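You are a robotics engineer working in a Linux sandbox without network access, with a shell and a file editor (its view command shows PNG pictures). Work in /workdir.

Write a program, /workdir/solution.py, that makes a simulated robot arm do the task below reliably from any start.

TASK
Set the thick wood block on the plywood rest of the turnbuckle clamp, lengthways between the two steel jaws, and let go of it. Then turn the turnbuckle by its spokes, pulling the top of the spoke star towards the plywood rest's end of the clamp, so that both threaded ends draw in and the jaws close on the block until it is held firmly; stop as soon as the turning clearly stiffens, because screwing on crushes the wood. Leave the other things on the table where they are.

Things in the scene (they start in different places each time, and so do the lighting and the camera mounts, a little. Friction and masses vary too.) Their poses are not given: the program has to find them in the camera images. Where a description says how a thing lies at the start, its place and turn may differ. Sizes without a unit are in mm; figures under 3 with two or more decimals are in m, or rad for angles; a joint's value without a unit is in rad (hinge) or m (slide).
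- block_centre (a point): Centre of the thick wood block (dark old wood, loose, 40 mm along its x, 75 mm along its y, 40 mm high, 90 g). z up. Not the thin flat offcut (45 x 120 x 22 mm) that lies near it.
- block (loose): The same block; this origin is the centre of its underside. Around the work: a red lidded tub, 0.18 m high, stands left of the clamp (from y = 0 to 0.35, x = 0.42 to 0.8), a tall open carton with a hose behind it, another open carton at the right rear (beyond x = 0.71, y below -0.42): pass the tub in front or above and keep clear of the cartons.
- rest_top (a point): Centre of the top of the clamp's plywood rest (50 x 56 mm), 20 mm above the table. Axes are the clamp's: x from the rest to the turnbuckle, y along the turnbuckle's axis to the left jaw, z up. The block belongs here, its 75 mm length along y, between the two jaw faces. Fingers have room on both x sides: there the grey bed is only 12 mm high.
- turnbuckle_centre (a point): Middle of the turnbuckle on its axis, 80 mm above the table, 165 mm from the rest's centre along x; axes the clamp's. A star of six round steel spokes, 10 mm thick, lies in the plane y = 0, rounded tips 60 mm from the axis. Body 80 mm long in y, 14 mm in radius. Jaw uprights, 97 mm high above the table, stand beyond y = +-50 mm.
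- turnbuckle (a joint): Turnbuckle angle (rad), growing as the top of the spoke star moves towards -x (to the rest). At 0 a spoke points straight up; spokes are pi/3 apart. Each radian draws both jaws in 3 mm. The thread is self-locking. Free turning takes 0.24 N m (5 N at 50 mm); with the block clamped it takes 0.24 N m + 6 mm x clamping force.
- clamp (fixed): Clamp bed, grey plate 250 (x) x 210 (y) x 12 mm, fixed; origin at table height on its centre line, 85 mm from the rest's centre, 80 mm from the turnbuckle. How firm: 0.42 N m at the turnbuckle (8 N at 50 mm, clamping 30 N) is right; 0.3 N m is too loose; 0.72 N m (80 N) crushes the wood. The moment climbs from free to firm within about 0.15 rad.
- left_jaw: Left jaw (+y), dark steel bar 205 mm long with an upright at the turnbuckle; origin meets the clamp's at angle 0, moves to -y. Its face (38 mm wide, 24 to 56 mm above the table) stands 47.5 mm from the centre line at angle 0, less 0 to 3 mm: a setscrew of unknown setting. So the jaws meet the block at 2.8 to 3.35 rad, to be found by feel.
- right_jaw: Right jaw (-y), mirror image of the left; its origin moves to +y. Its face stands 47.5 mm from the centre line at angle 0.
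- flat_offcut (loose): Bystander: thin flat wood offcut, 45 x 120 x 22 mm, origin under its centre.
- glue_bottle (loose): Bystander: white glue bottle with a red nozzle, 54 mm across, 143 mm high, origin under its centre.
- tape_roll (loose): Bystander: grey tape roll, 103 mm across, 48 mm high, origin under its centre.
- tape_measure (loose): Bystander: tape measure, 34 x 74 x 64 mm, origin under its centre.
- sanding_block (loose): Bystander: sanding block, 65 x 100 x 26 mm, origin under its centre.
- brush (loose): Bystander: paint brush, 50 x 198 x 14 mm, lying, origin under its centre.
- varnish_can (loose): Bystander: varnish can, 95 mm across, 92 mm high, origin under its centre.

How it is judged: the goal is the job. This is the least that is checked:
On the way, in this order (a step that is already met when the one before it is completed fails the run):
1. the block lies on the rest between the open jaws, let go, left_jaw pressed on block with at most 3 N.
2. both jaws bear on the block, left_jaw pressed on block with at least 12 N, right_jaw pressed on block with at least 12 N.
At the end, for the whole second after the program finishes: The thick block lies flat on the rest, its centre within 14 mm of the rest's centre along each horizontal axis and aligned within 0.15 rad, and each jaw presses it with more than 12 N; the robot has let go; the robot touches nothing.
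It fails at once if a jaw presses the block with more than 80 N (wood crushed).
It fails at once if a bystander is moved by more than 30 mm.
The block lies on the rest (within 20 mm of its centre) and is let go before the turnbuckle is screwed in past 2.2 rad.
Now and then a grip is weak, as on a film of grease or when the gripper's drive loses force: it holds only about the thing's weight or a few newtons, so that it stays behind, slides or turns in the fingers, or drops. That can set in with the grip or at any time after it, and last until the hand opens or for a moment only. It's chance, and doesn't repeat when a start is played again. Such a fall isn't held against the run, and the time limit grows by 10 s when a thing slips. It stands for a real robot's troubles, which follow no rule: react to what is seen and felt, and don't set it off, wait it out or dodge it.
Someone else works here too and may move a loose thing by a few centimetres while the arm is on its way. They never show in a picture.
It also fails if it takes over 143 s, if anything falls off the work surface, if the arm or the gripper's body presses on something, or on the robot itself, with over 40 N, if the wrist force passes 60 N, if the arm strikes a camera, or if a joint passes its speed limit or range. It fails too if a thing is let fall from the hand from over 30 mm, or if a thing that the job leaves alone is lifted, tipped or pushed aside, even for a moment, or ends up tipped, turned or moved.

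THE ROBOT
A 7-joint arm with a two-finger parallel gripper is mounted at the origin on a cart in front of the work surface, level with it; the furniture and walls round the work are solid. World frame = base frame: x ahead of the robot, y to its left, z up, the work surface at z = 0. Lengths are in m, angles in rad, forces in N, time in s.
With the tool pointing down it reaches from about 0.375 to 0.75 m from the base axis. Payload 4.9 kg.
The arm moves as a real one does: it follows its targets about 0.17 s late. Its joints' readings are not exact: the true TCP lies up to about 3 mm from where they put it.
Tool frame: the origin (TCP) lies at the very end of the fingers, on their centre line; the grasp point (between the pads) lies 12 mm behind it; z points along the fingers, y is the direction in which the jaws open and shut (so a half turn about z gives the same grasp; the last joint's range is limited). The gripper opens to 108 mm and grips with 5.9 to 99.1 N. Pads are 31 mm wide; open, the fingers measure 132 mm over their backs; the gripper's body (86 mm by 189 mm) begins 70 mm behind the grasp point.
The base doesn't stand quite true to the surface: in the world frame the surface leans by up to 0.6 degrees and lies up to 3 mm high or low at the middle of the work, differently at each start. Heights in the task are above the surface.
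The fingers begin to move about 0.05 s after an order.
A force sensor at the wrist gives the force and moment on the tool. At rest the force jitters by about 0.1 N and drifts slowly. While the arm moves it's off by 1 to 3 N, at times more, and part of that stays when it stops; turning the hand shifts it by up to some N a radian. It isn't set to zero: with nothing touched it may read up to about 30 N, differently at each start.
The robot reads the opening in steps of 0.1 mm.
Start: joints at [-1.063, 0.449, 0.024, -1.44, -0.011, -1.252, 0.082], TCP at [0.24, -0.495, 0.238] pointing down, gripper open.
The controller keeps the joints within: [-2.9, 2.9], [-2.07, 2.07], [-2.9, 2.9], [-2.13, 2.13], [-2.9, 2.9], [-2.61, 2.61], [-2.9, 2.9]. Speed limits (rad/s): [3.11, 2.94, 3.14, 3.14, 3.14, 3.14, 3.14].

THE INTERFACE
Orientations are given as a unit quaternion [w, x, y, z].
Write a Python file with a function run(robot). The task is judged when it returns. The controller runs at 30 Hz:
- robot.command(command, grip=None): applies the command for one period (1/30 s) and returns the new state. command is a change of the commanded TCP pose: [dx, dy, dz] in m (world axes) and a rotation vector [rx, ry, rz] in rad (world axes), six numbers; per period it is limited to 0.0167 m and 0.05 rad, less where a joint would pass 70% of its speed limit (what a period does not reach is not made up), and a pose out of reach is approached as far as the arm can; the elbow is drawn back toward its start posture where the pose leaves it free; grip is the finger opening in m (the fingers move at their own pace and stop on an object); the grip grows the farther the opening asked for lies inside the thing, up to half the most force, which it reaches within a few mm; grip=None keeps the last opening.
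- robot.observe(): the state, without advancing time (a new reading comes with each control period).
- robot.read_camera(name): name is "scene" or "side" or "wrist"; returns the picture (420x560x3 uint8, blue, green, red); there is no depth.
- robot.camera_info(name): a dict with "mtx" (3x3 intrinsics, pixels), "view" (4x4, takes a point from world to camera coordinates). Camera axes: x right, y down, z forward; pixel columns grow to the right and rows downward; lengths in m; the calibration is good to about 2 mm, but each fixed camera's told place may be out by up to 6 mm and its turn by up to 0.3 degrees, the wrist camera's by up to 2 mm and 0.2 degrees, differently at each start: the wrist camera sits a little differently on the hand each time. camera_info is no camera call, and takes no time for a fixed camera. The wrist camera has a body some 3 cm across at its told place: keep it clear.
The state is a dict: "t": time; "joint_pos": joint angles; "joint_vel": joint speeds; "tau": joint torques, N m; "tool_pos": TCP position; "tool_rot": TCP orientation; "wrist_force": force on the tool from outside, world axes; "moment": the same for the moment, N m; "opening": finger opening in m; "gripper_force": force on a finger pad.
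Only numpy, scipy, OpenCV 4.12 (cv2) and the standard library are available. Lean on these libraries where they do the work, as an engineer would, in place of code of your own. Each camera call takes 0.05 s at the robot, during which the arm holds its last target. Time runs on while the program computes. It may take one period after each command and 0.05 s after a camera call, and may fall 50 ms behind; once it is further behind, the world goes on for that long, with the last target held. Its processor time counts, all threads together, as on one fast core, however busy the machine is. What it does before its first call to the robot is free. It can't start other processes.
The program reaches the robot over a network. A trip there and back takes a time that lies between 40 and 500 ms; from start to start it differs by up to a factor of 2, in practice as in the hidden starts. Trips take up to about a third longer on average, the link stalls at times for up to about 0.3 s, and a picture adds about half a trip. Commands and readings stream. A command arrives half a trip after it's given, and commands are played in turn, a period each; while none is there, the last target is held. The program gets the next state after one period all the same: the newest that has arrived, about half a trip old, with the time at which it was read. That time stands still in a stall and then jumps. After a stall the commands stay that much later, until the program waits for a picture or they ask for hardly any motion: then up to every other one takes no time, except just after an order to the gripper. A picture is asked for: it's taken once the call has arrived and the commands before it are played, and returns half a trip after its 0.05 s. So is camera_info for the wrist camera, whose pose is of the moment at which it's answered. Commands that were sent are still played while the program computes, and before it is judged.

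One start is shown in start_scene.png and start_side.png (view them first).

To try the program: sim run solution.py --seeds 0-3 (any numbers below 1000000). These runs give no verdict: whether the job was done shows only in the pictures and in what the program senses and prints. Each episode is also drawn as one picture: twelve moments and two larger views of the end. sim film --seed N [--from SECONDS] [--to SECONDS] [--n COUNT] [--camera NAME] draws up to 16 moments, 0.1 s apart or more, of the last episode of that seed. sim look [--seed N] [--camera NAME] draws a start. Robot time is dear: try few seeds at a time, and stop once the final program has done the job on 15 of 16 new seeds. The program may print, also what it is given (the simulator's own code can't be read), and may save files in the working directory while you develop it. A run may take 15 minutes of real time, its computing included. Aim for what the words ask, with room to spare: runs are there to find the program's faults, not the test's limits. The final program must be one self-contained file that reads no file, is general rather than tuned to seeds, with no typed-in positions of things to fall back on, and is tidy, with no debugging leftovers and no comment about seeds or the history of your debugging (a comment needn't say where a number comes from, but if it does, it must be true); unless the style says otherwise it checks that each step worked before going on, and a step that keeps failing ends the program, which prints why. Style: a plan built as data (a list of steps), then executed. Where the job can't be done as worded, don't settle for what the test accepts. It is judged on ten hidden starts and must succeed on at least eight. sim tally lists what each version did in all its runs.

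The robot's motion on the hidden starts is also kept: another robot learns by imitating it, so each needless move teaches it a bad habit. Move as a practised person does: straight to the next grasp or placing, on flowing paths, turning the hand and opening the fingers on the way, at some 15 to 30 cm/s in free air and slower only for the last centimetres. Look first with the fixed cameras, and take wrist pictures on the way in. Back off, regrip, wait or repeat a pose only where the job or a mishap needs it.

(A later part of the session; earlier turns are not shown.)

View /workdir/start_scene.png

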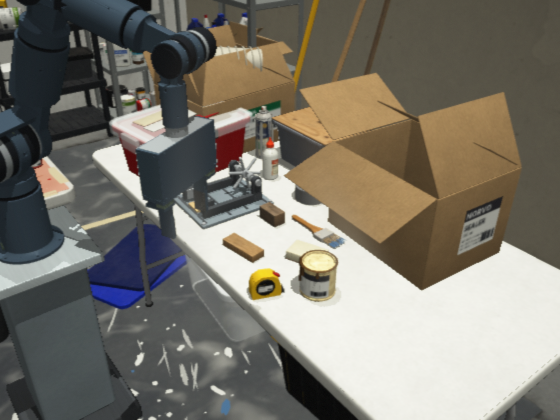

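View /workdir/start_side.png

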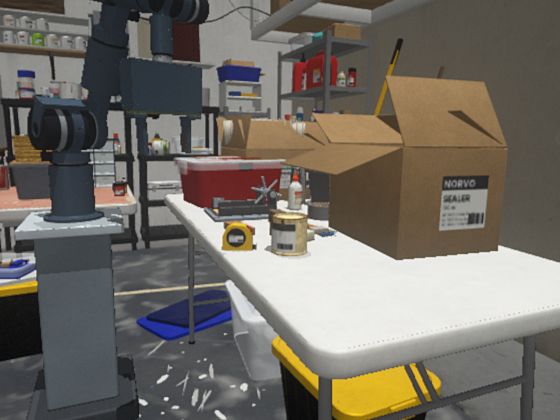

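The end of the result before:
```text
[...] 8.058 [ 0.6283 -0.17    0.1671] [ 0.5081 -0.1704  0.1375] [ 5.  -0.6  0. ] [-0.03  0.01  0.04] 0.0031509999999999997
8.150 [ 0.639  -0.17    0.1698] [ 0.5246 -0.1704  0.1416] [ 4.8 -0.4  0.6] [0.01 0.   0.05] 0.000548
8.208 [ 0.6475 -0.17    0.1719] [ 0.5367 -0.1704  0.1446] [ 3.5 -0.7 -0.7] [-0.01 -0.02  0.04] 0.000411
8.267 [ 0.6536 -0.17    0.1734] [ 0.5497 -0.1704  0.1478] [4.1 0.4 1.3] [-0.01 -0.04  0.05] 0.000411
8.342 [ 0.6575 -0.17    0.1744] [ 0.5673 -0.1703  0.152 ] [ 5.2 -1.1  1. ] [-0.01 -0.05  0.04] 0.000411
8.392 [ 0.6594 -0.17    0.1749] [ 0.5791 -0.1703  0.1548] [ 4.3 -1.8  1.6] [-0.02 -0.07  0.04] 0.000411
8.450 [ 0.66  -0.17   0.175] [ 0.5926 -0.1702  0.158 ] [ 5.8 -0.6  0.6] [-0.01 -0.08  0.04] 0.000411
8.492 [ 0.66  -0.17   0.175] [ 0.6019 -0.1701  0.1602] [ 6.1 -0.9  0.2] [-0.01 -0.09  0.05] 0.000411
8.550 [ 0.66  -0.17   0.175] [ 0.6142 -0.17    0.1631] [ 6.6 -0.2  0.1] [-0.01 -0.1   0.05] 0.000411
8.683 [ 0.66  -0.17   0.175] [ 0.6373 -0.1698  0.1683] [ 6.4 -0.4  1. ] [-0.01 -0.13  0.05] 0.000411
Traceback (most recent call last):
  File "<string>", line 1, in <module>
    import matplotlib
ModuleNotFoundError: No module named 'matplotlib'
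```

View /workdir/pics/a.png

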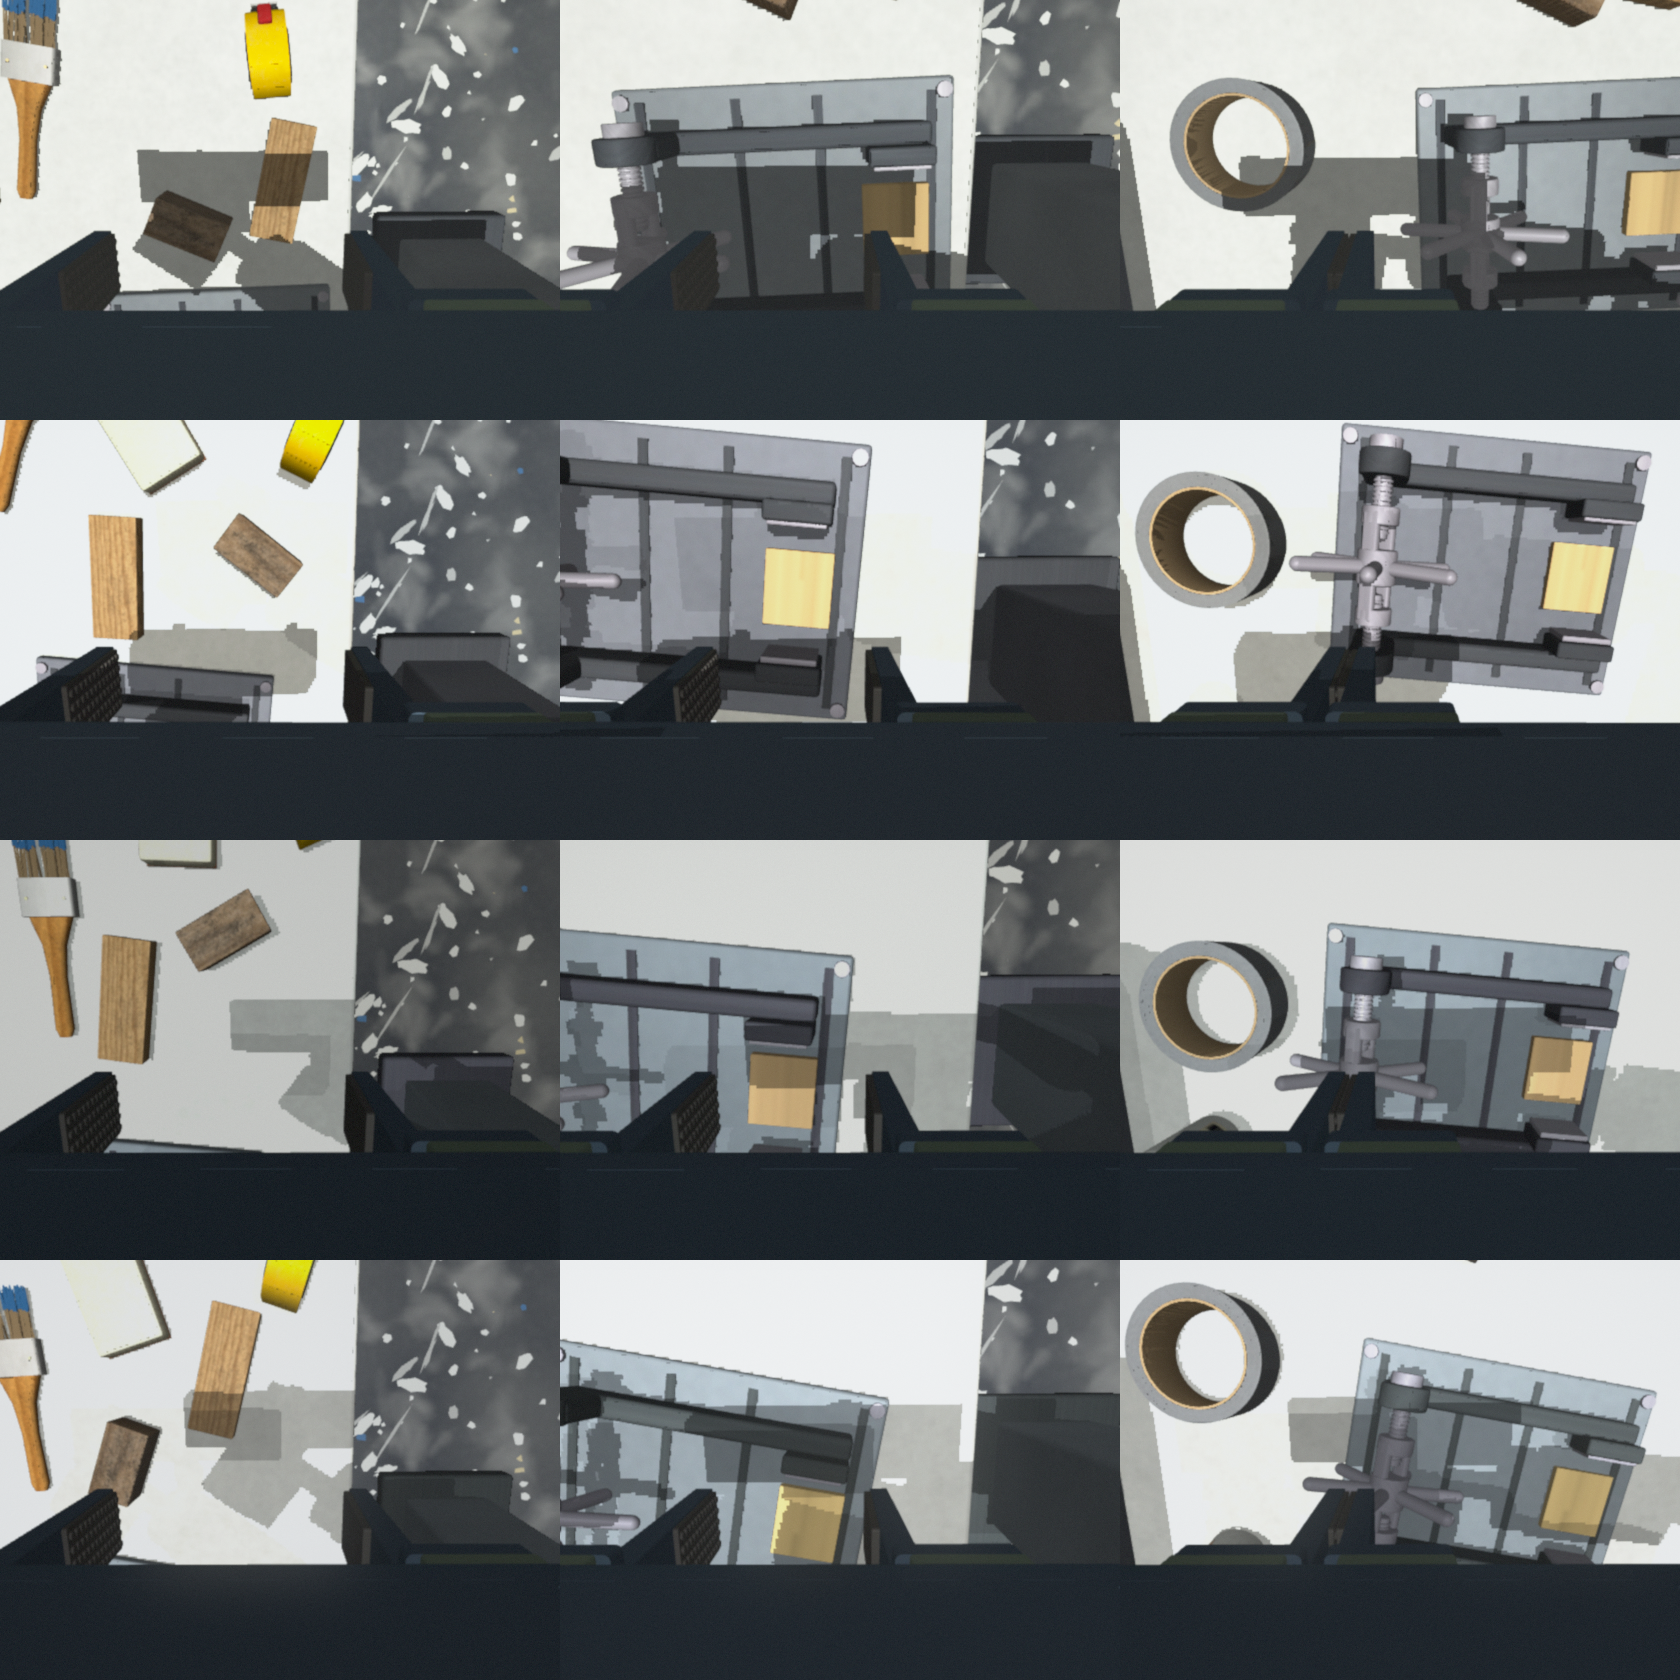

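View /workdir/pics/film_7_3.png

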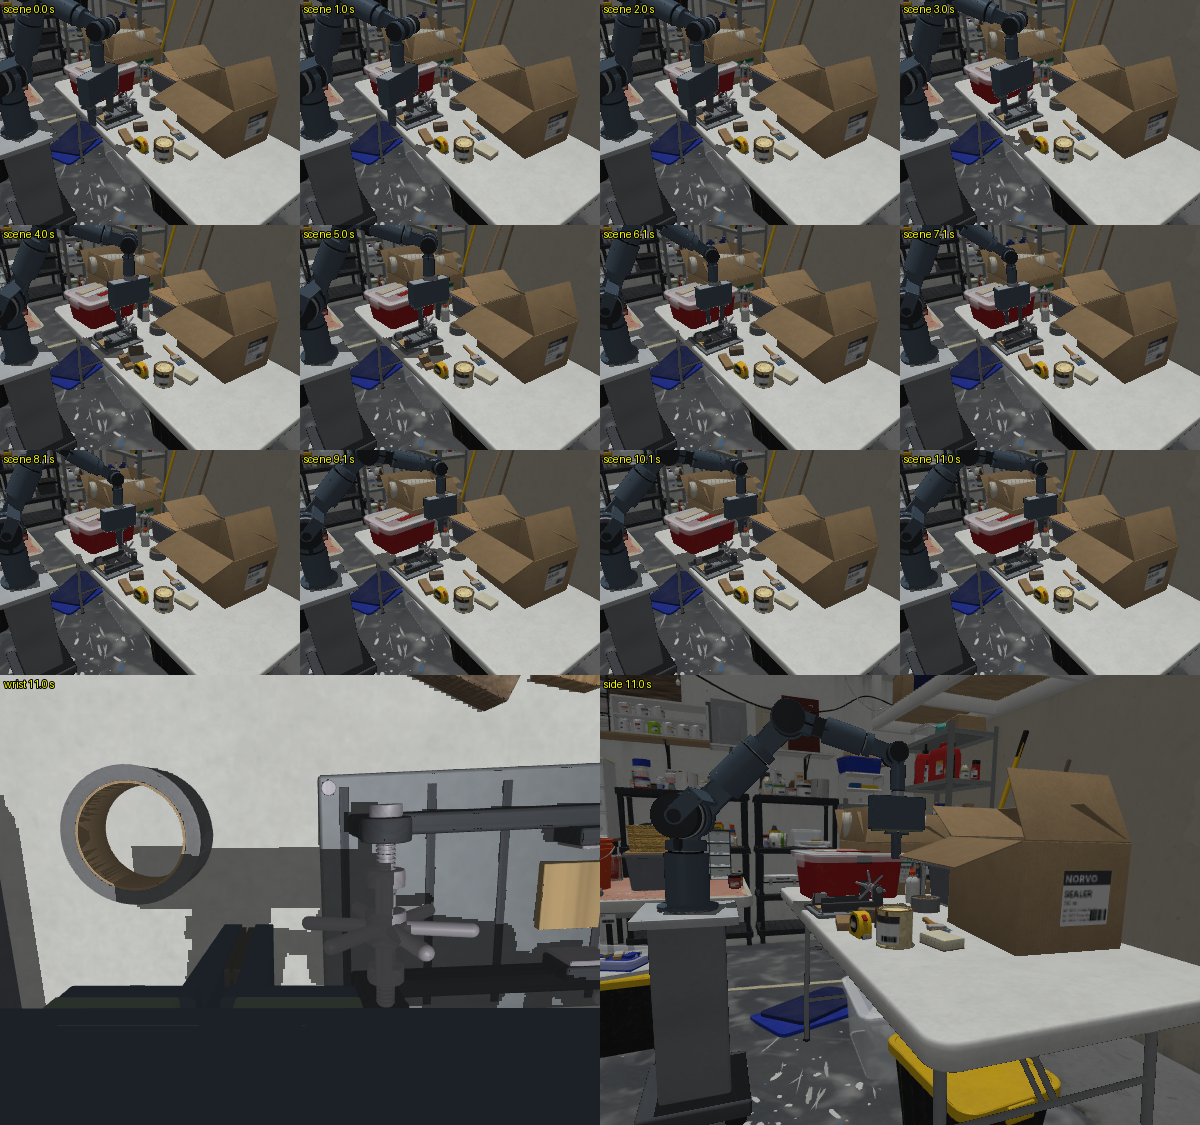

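```bash
cd /workdir; cat > common.py <<'E'
import numpy as np, cv2, pickle,glob
from scipy.spatial.transform import Rotation as R
np.set_printoptions(precision=4,suppress=True,linewidth=170)
D=[pickle.load(open(f,'rb')) for f in sorted(glob.glob('data/p1_*'))]
def PM(i): return np.array(i['mtx'])@np.array(i['view'])[:3]
def bp(i,u,v,z):
    K=np.array(i['mtx']);T=np.linalg.inv(np.array(i['view']))
    r=T[:3,:3]@np.linalg.solve(K,[u,v,1]);return T[:3,3]+r*(z-T[2,3])/r[2]
def grid(I,n): 
    I=list(I)
    while len(I)%n: I.append(0*I[0])
    return np.vstack([np.hstack(I[k:k+n]) for k in range(0,len(I),n)])
E
cat > t4.py <<'E'
from common import *
d=pickle.load(open('data/p0_0.pkl','rb'))
P=[PM(d[c+'_i']) for c in ['scene','side']]
def tri(a,b):
    X=cv2.triangulatePoints(P[0],P[1],np.array(a,float),np.array(b,float));return X[:3,0]/X[3,0]
F=np.array([tri((279,168.7),(282.2,165.2)),tri((376,231),(333.5,172.5)),tri((431.5,185.5),(399,144)),tri((327,132.5),(326,143.5))]);print(F)
I=[]
for e in D:
    im=cv2.resize(e['scene'][110:330,130:450],None,fx=2,fy=2);p=np.c_[F,np.ones(4)]@PM(e['scene_i']).T;p=p[:,:2]/p[:,2:]
    cv2.polylines(im,[((p-[130,110])*2).astype(int)],True,(0,255,0));I.append(im)
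cv2.imwrite('pics/a.png',grid(I,3))
# bed in picture 3 of data 1
e=D[1];im,i=e['pics'][2][:2]
cv2.imwrite('pics/b.png',cv2.resize(im[:310,140:560],None,fx=4,fy=4,interpolation=cv2.INTER_CUBIC))
E
python3 t4.py
```

View /workdir/pics/a.png

View /workdir/pics/b.png

```text
[[ 0.5941 -0.3968  0.2016]
 [ 0.5619 -0.771   0.2017]
 [ 0.726  -0.782   0.259 ]
 [ 0.7405 -0.4184  0.2671]]
```

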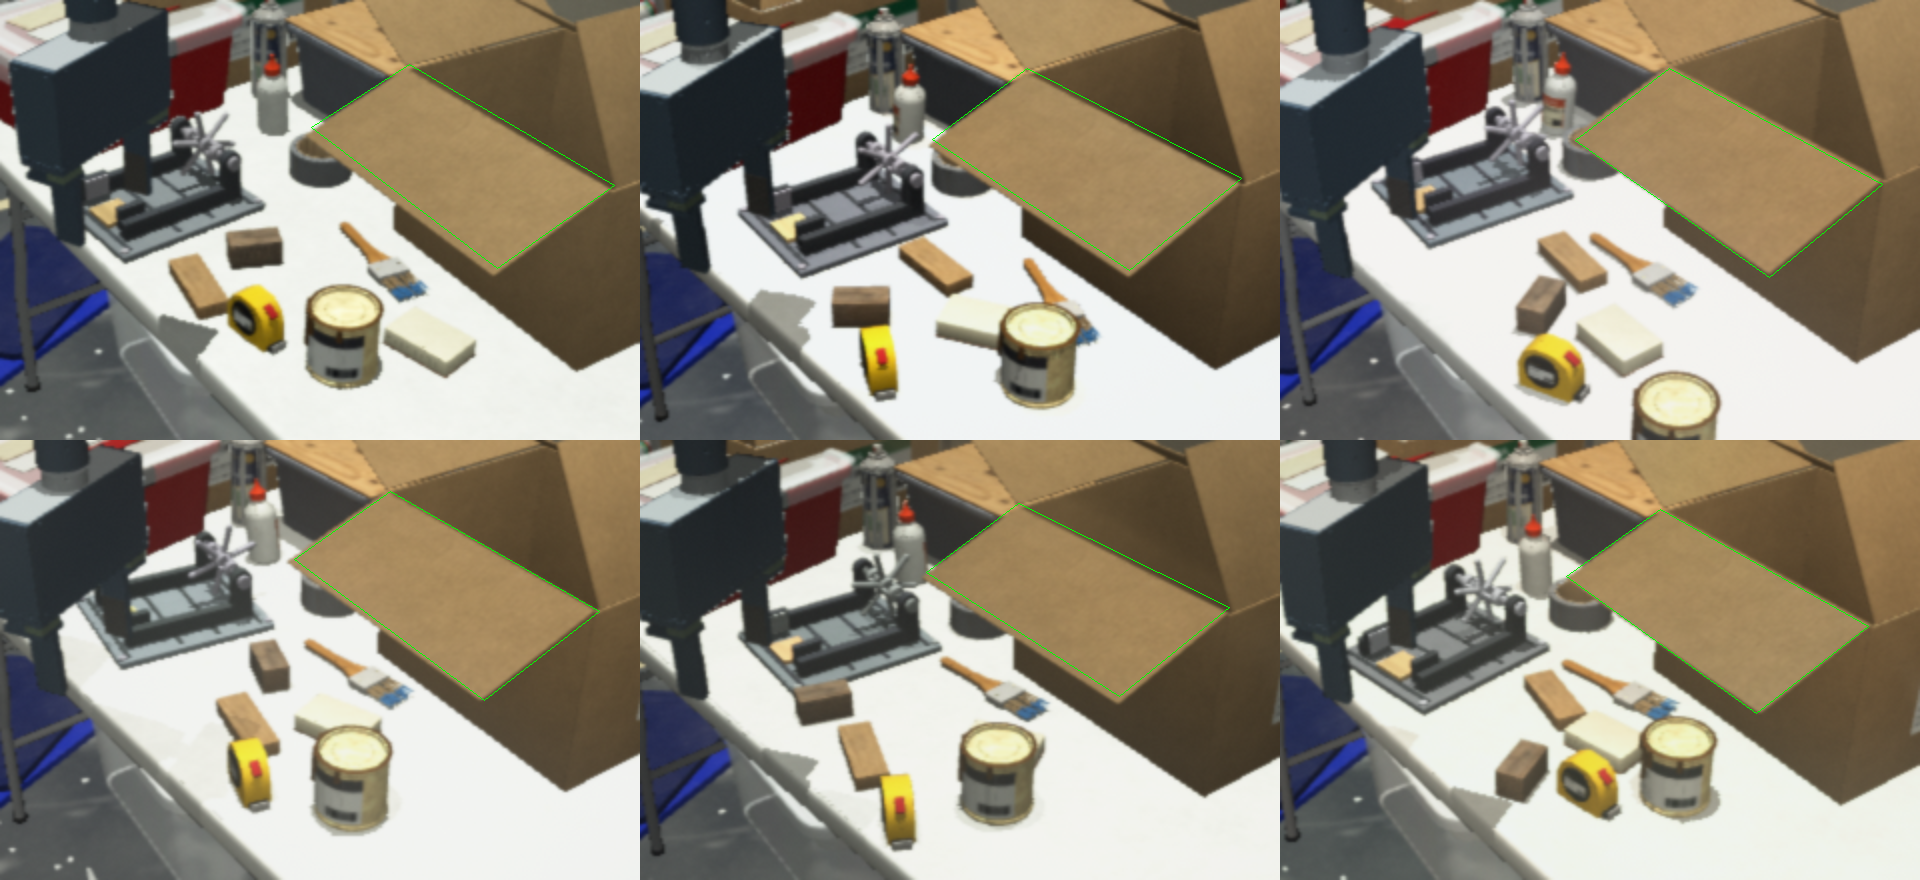

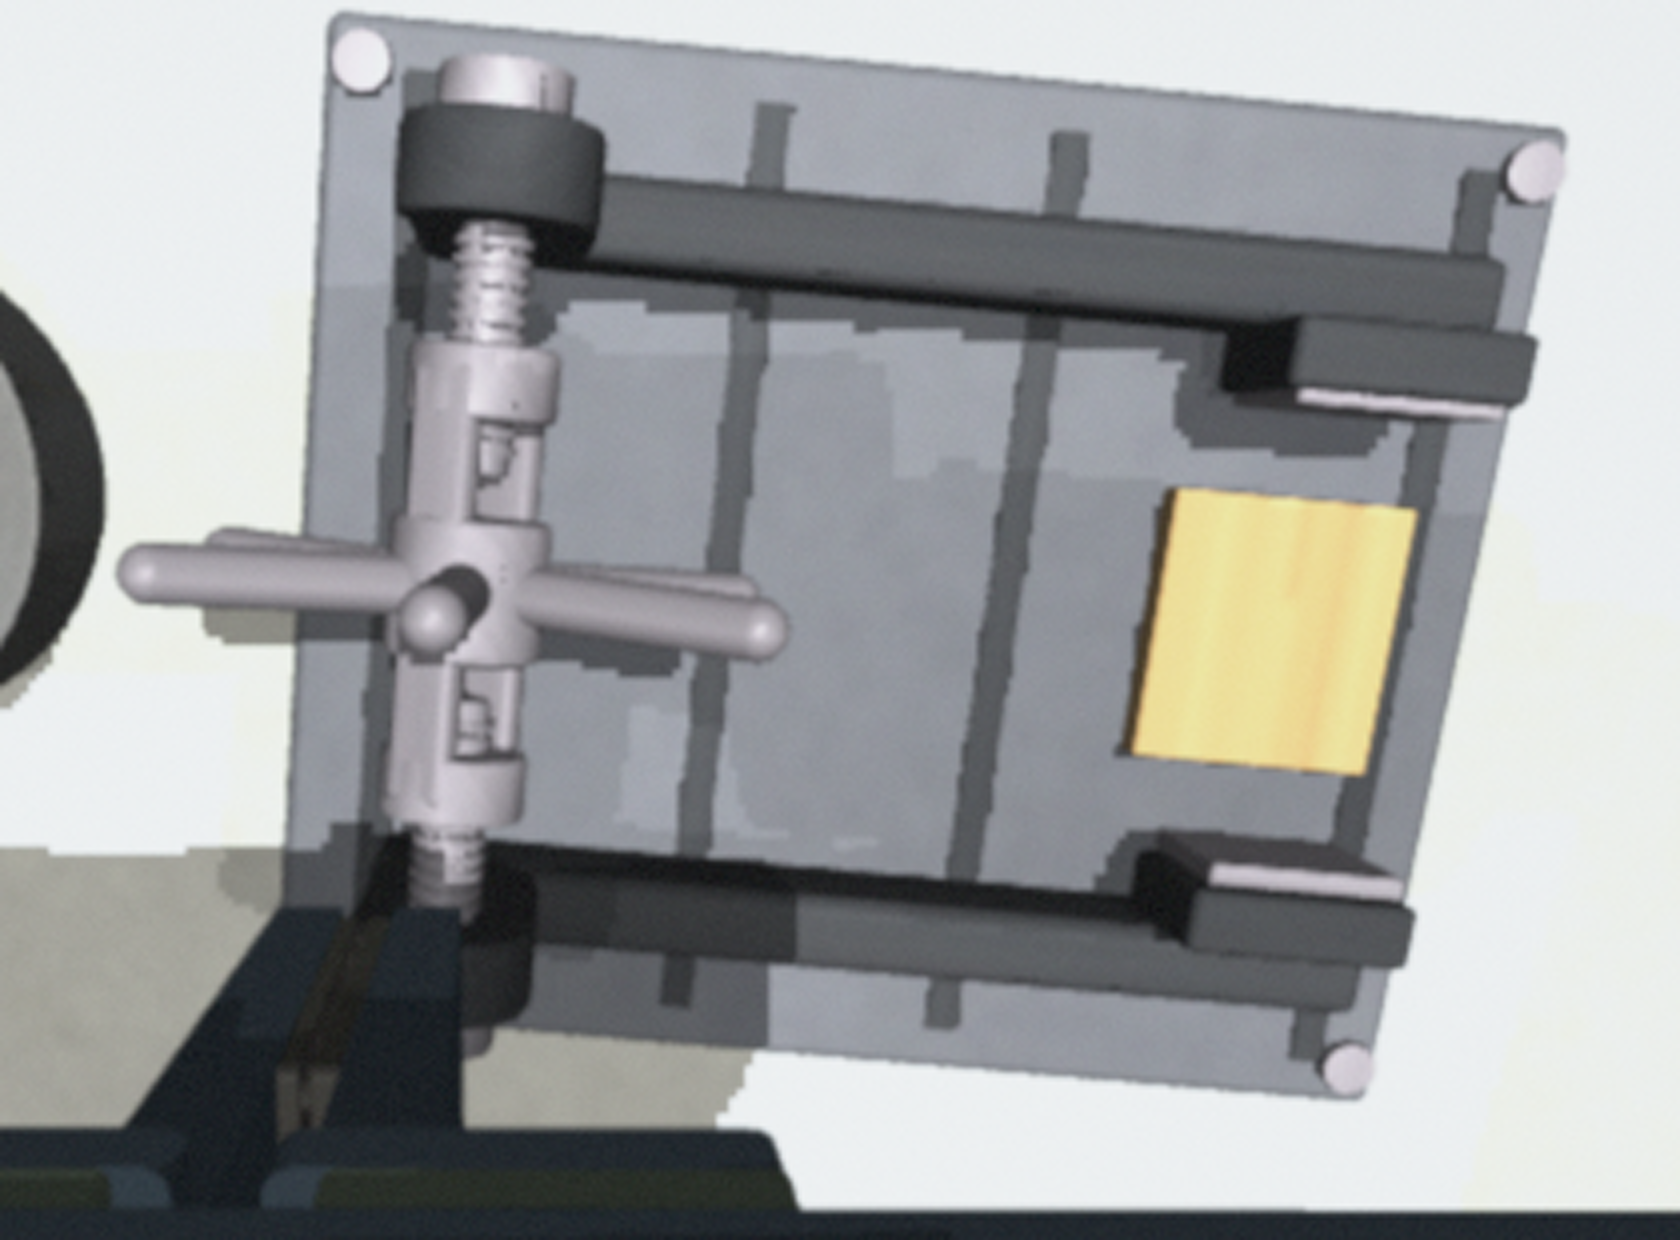

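```bash
cd /workdir; cat > t5.py <<'E'
from common import *
e=D[1];im,i=e['pics'][2][:2]
def b(u,v,z): return bp(i,140+(u+.5)/4-.5,(v+.5)/4-.5,z)
C=np.array([b(*p,0.012) for p in [(330,10),(1568,130),(1365,1102)]]);print(C,np.linalg.norm(np.diff(C,axis=0),axis=1))
Rr=np.array([b(*p,0.02) for p in [(1174,488),(1418,510),(1365,775),(1132,752)]]);print(Rr,np.linalg.norm(np.diff(Rr,axis=0),axis=1))
ex=C[0]-C[1];ex/=np.linalg.norm(ex);ey=np.cross([0,0,1],ex);o=(C[0]+C[2])/2;o[2]=0
A=np.array([ex,ey,[0,0,1]])
def c(p): return (A@(p-o)*1000).round(1)
print('rest',[c(p) for p in Rr])
for n,p,z in [('slot',(757,101),.012),('slot',(796,104),.012),('slot',(1053,130),.012),('slot',(1089,133),.012),('slot',(1464,171),.012),('slot',(405,71),.012),('slot',(661,1005),.012),('slot',(690,1007),.012),('slot',(925,1027),.012),('slot',(958,1029),.012),('slot',(1290,1058),.012),('bolt',(361,61),.016),('bolt',(1534,170),.016),('bolt',(1347,1070),.016),
 ('face',(1298,403),.056),('face',(1502,420),.056),('face',(1212,864),.056),('face',(1402,880),.056),('tip',(433,622),.135),('tip',(150,573),.1075),('tip',(762,628),.1075)]: print(n,c(b(*p,z)))
for z in [.012,.03,.04,.045]:
  print(z,[c(b(*p,z)) for p in [(606,174),(1503,262),(560,264),(1220,330),(500,840),(1135,893),(800,966),(1350,1010)]])
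# rectified scene/side views of the jaw for heights
cv2.imwrite('pics/a.png',np.vstack([grid([cv2.resize(e['side'][150:240,190:320],None,fx=5,fy=5,interpolation=cv2.INTER_CUBIC) for e in D],3),grid([cv2.resize(e['scene'][150:240,160:290],None,fx=5,fy=5,interpolation=cv2.INTER_CUBIC) for e in D],3)]))
E
python3 t5.py
```

View /workdir/pics/a.png

```text
[[ 0.6808 -0.3215  0.012 ]
 [ 0.4361 -0.3002  0.012 ]
 [ 0.4521 -0.0935  0.012 ]] [0.2456 0.2073]
[[ 0.5109 -0.2308  0.02  ]
 [ 0.4607 -0.2265  0.02  ]
 [ 0.465  -0.1712  0.02  ]
 [ 0.5148 -0.1761  0.02  ]] [0.0504 0.0554 0.0501]
rest [array([-53.3, -28. ,  20. ]), array([-103.7,  -28.1,   20. ]), array([-104.2,   27.3,   20. ]), array([-54.1,  26.8,  20. ])]
slot [ 39.  -94.7  12. ]
slot [ 31.3 -94.8  12. ]
slot [-20.  -94.6  12. ]
slot [-27.2 -94.7  12. ]
slot [-102.9  -94.3   12. ]
slot [108.5 -94.   12. ]
slot [38.3 94.6 12. ]
slot [31.8 94.5 12. ]
slot [-21.4  94.5  12. ]
slot [-28.9  94.3  12. ]
slot [-104.7   94.6   12. ]
bolt [116.8 -94.3  16. ]
bolt [-114.6  -95.    16. ]
bolt [-116.    94.9   16. ]
face [-59.6 -45.   56. ]
face [-96.9 -45.4  56. ]
face [-59.9  41.2  56. ]
face [-97.   41.1  56. ]
tip [ 87.7  -1.6 135. ]
tip [133.2  -1.9 107.5]
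tip [ 38.6  -1.8 107.5]
0.012 [array([ 67.4, -78.6,  12. ]), array([-114.5,  -78. ,   12. ]), array([ 75. , -60.8,  12. ]), array([-60., -60.,  12.]), array([77.4, 59.7, 12. ]), array([-63.1,  59.3,  12. ]), array([ 8.4, 82.7, 12. ]), array([-116. ,   82.1,   12. ])]
0.03 [array([ 67.7, -76.1,  30. ]), array([-104.9,  -75.6,   30. ]), array([ 74.9, -59.2,  30. ]), array([-53.2, -58.4,  30. ]), array([77.2, 55.1, 30. ]), array([-56.2,  54.8,  30. ]), array([11.7, 76.9, 30. ]), array([-106.3,   76.4,   30. ])]
0.04 [array([ 67.9, -74.7,  40. ]), array([-99.5, -74.2,  40. ]), array([ 74.9, -58.3,  40. ]), array([-49.4, -57.6,  40. ]), array([77.1, 52.6, 40. ]), array([-52.3,  52.3,  40. ]), array([13.6, 73.7, 40. ]), array([-100.9,   73.2,   40. ])]
0.045 [array([ 67.9, -74. ,  45. ]), array([-96.9, -73.5,  45. ]), array([ 74.8, -57.9,  45. ]), array([-47.5, -57.2,  45. ]), array([77. , 51.3, 45. ]), array([-50.4,  51. ,  45. ]), array([14.5, 72.1, 45. ]), array([-98.2,  71.6,  45. ])]
```

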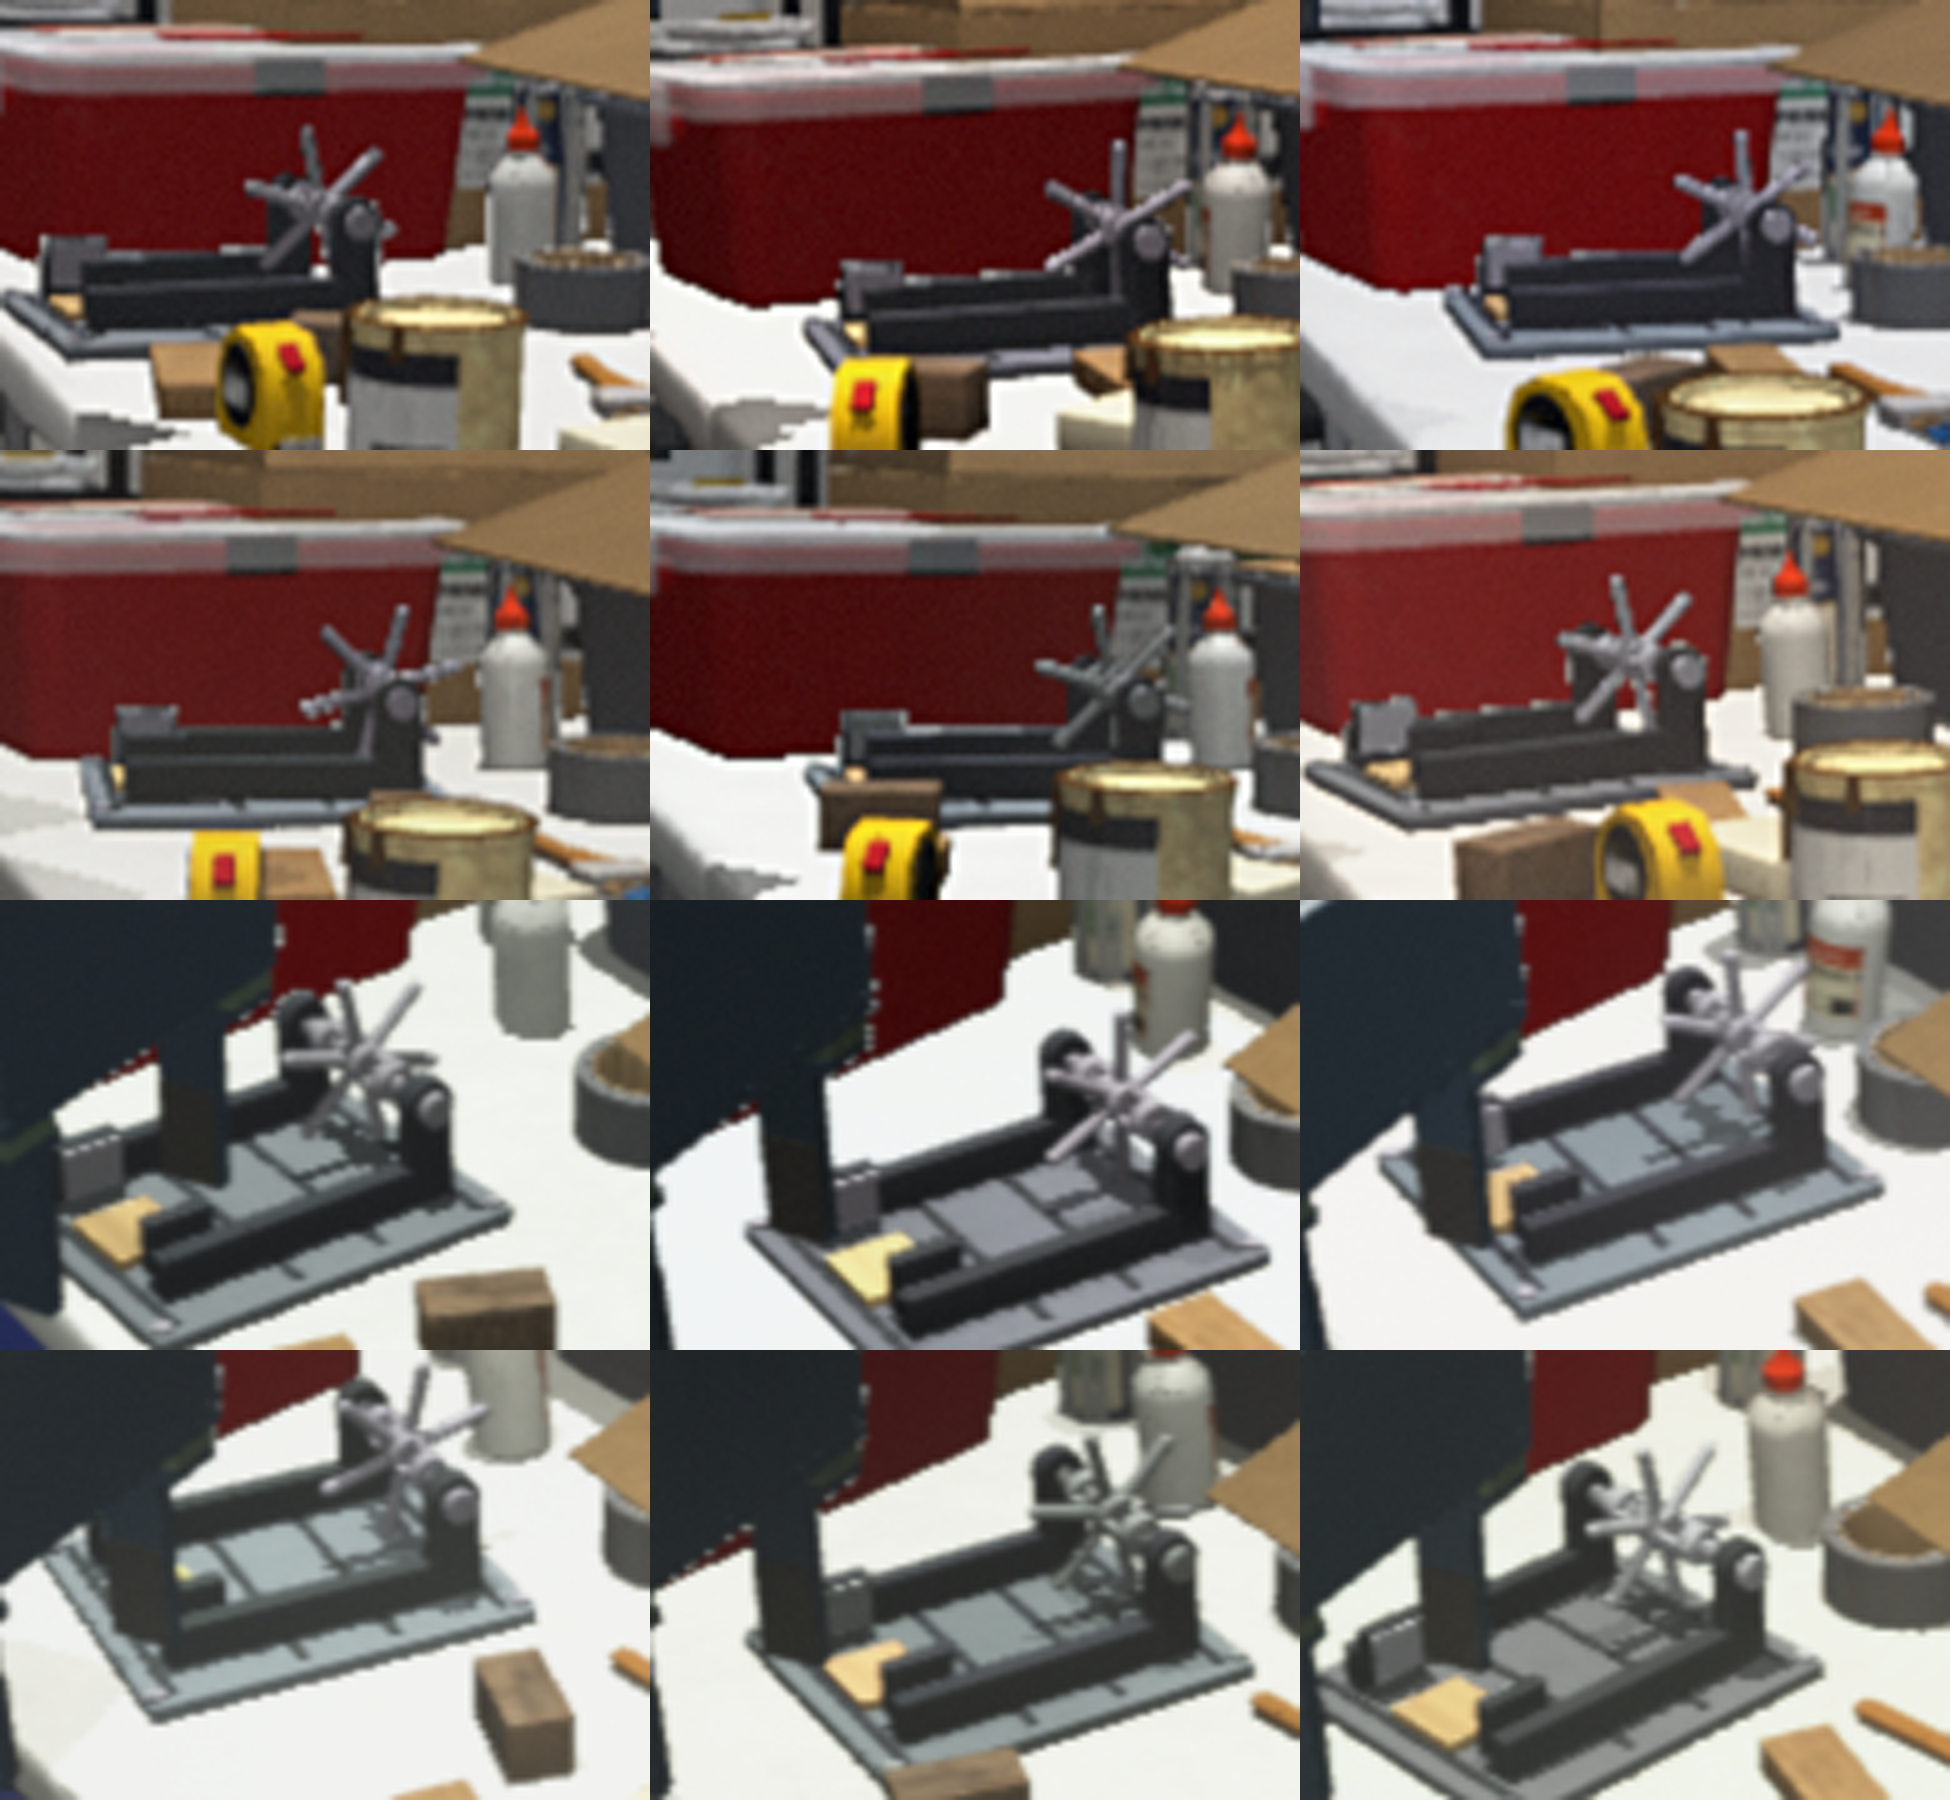

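```bash
cd /workdir; cat > t6.py <<'E'
from common import *
def feat(im):
    f=cv2.GaussianBlur(im.astype('f4'),(0,0),0.8)
    g=f.min(2);w=f[g>np.percentile(g,90)].mean(0)
    f=f/w*255+6
    a=np.log(f[...,2]/f[...,0]);b=np.log(f[...,2]/f[...,1]);return a,b,f.mean(2)
def vis(im):
    a,b,v=feat(im)
    return np.hstack([im,cv2.applyColorMap(np.clip(a*255,0,255).astype('u1'),cv2.COLORMAP_JET),cv2.applyColorMap(np.clip(b/np.maximum(a,.05)*255*(a>.1),0,255).astype('u1'),cv2.COLORMAP_JET)])
I=[cv2.resize(vis(cv2.imread('pics/look_%d.png'%s)[170:310,170:370]),None,fx=1.5,fy=1.5,interpolation=0) for s in [3,4,7,10,11,12,14,15,17,18]]
I+=[cv2.resize(vis(e['pics'][0][0][:308,:440]),(900,210)) for e in D]
cv2.imwrite('pics/a.png',grid(I,2))
E
python3 t6.py
```

View /workdir/pics/a.png

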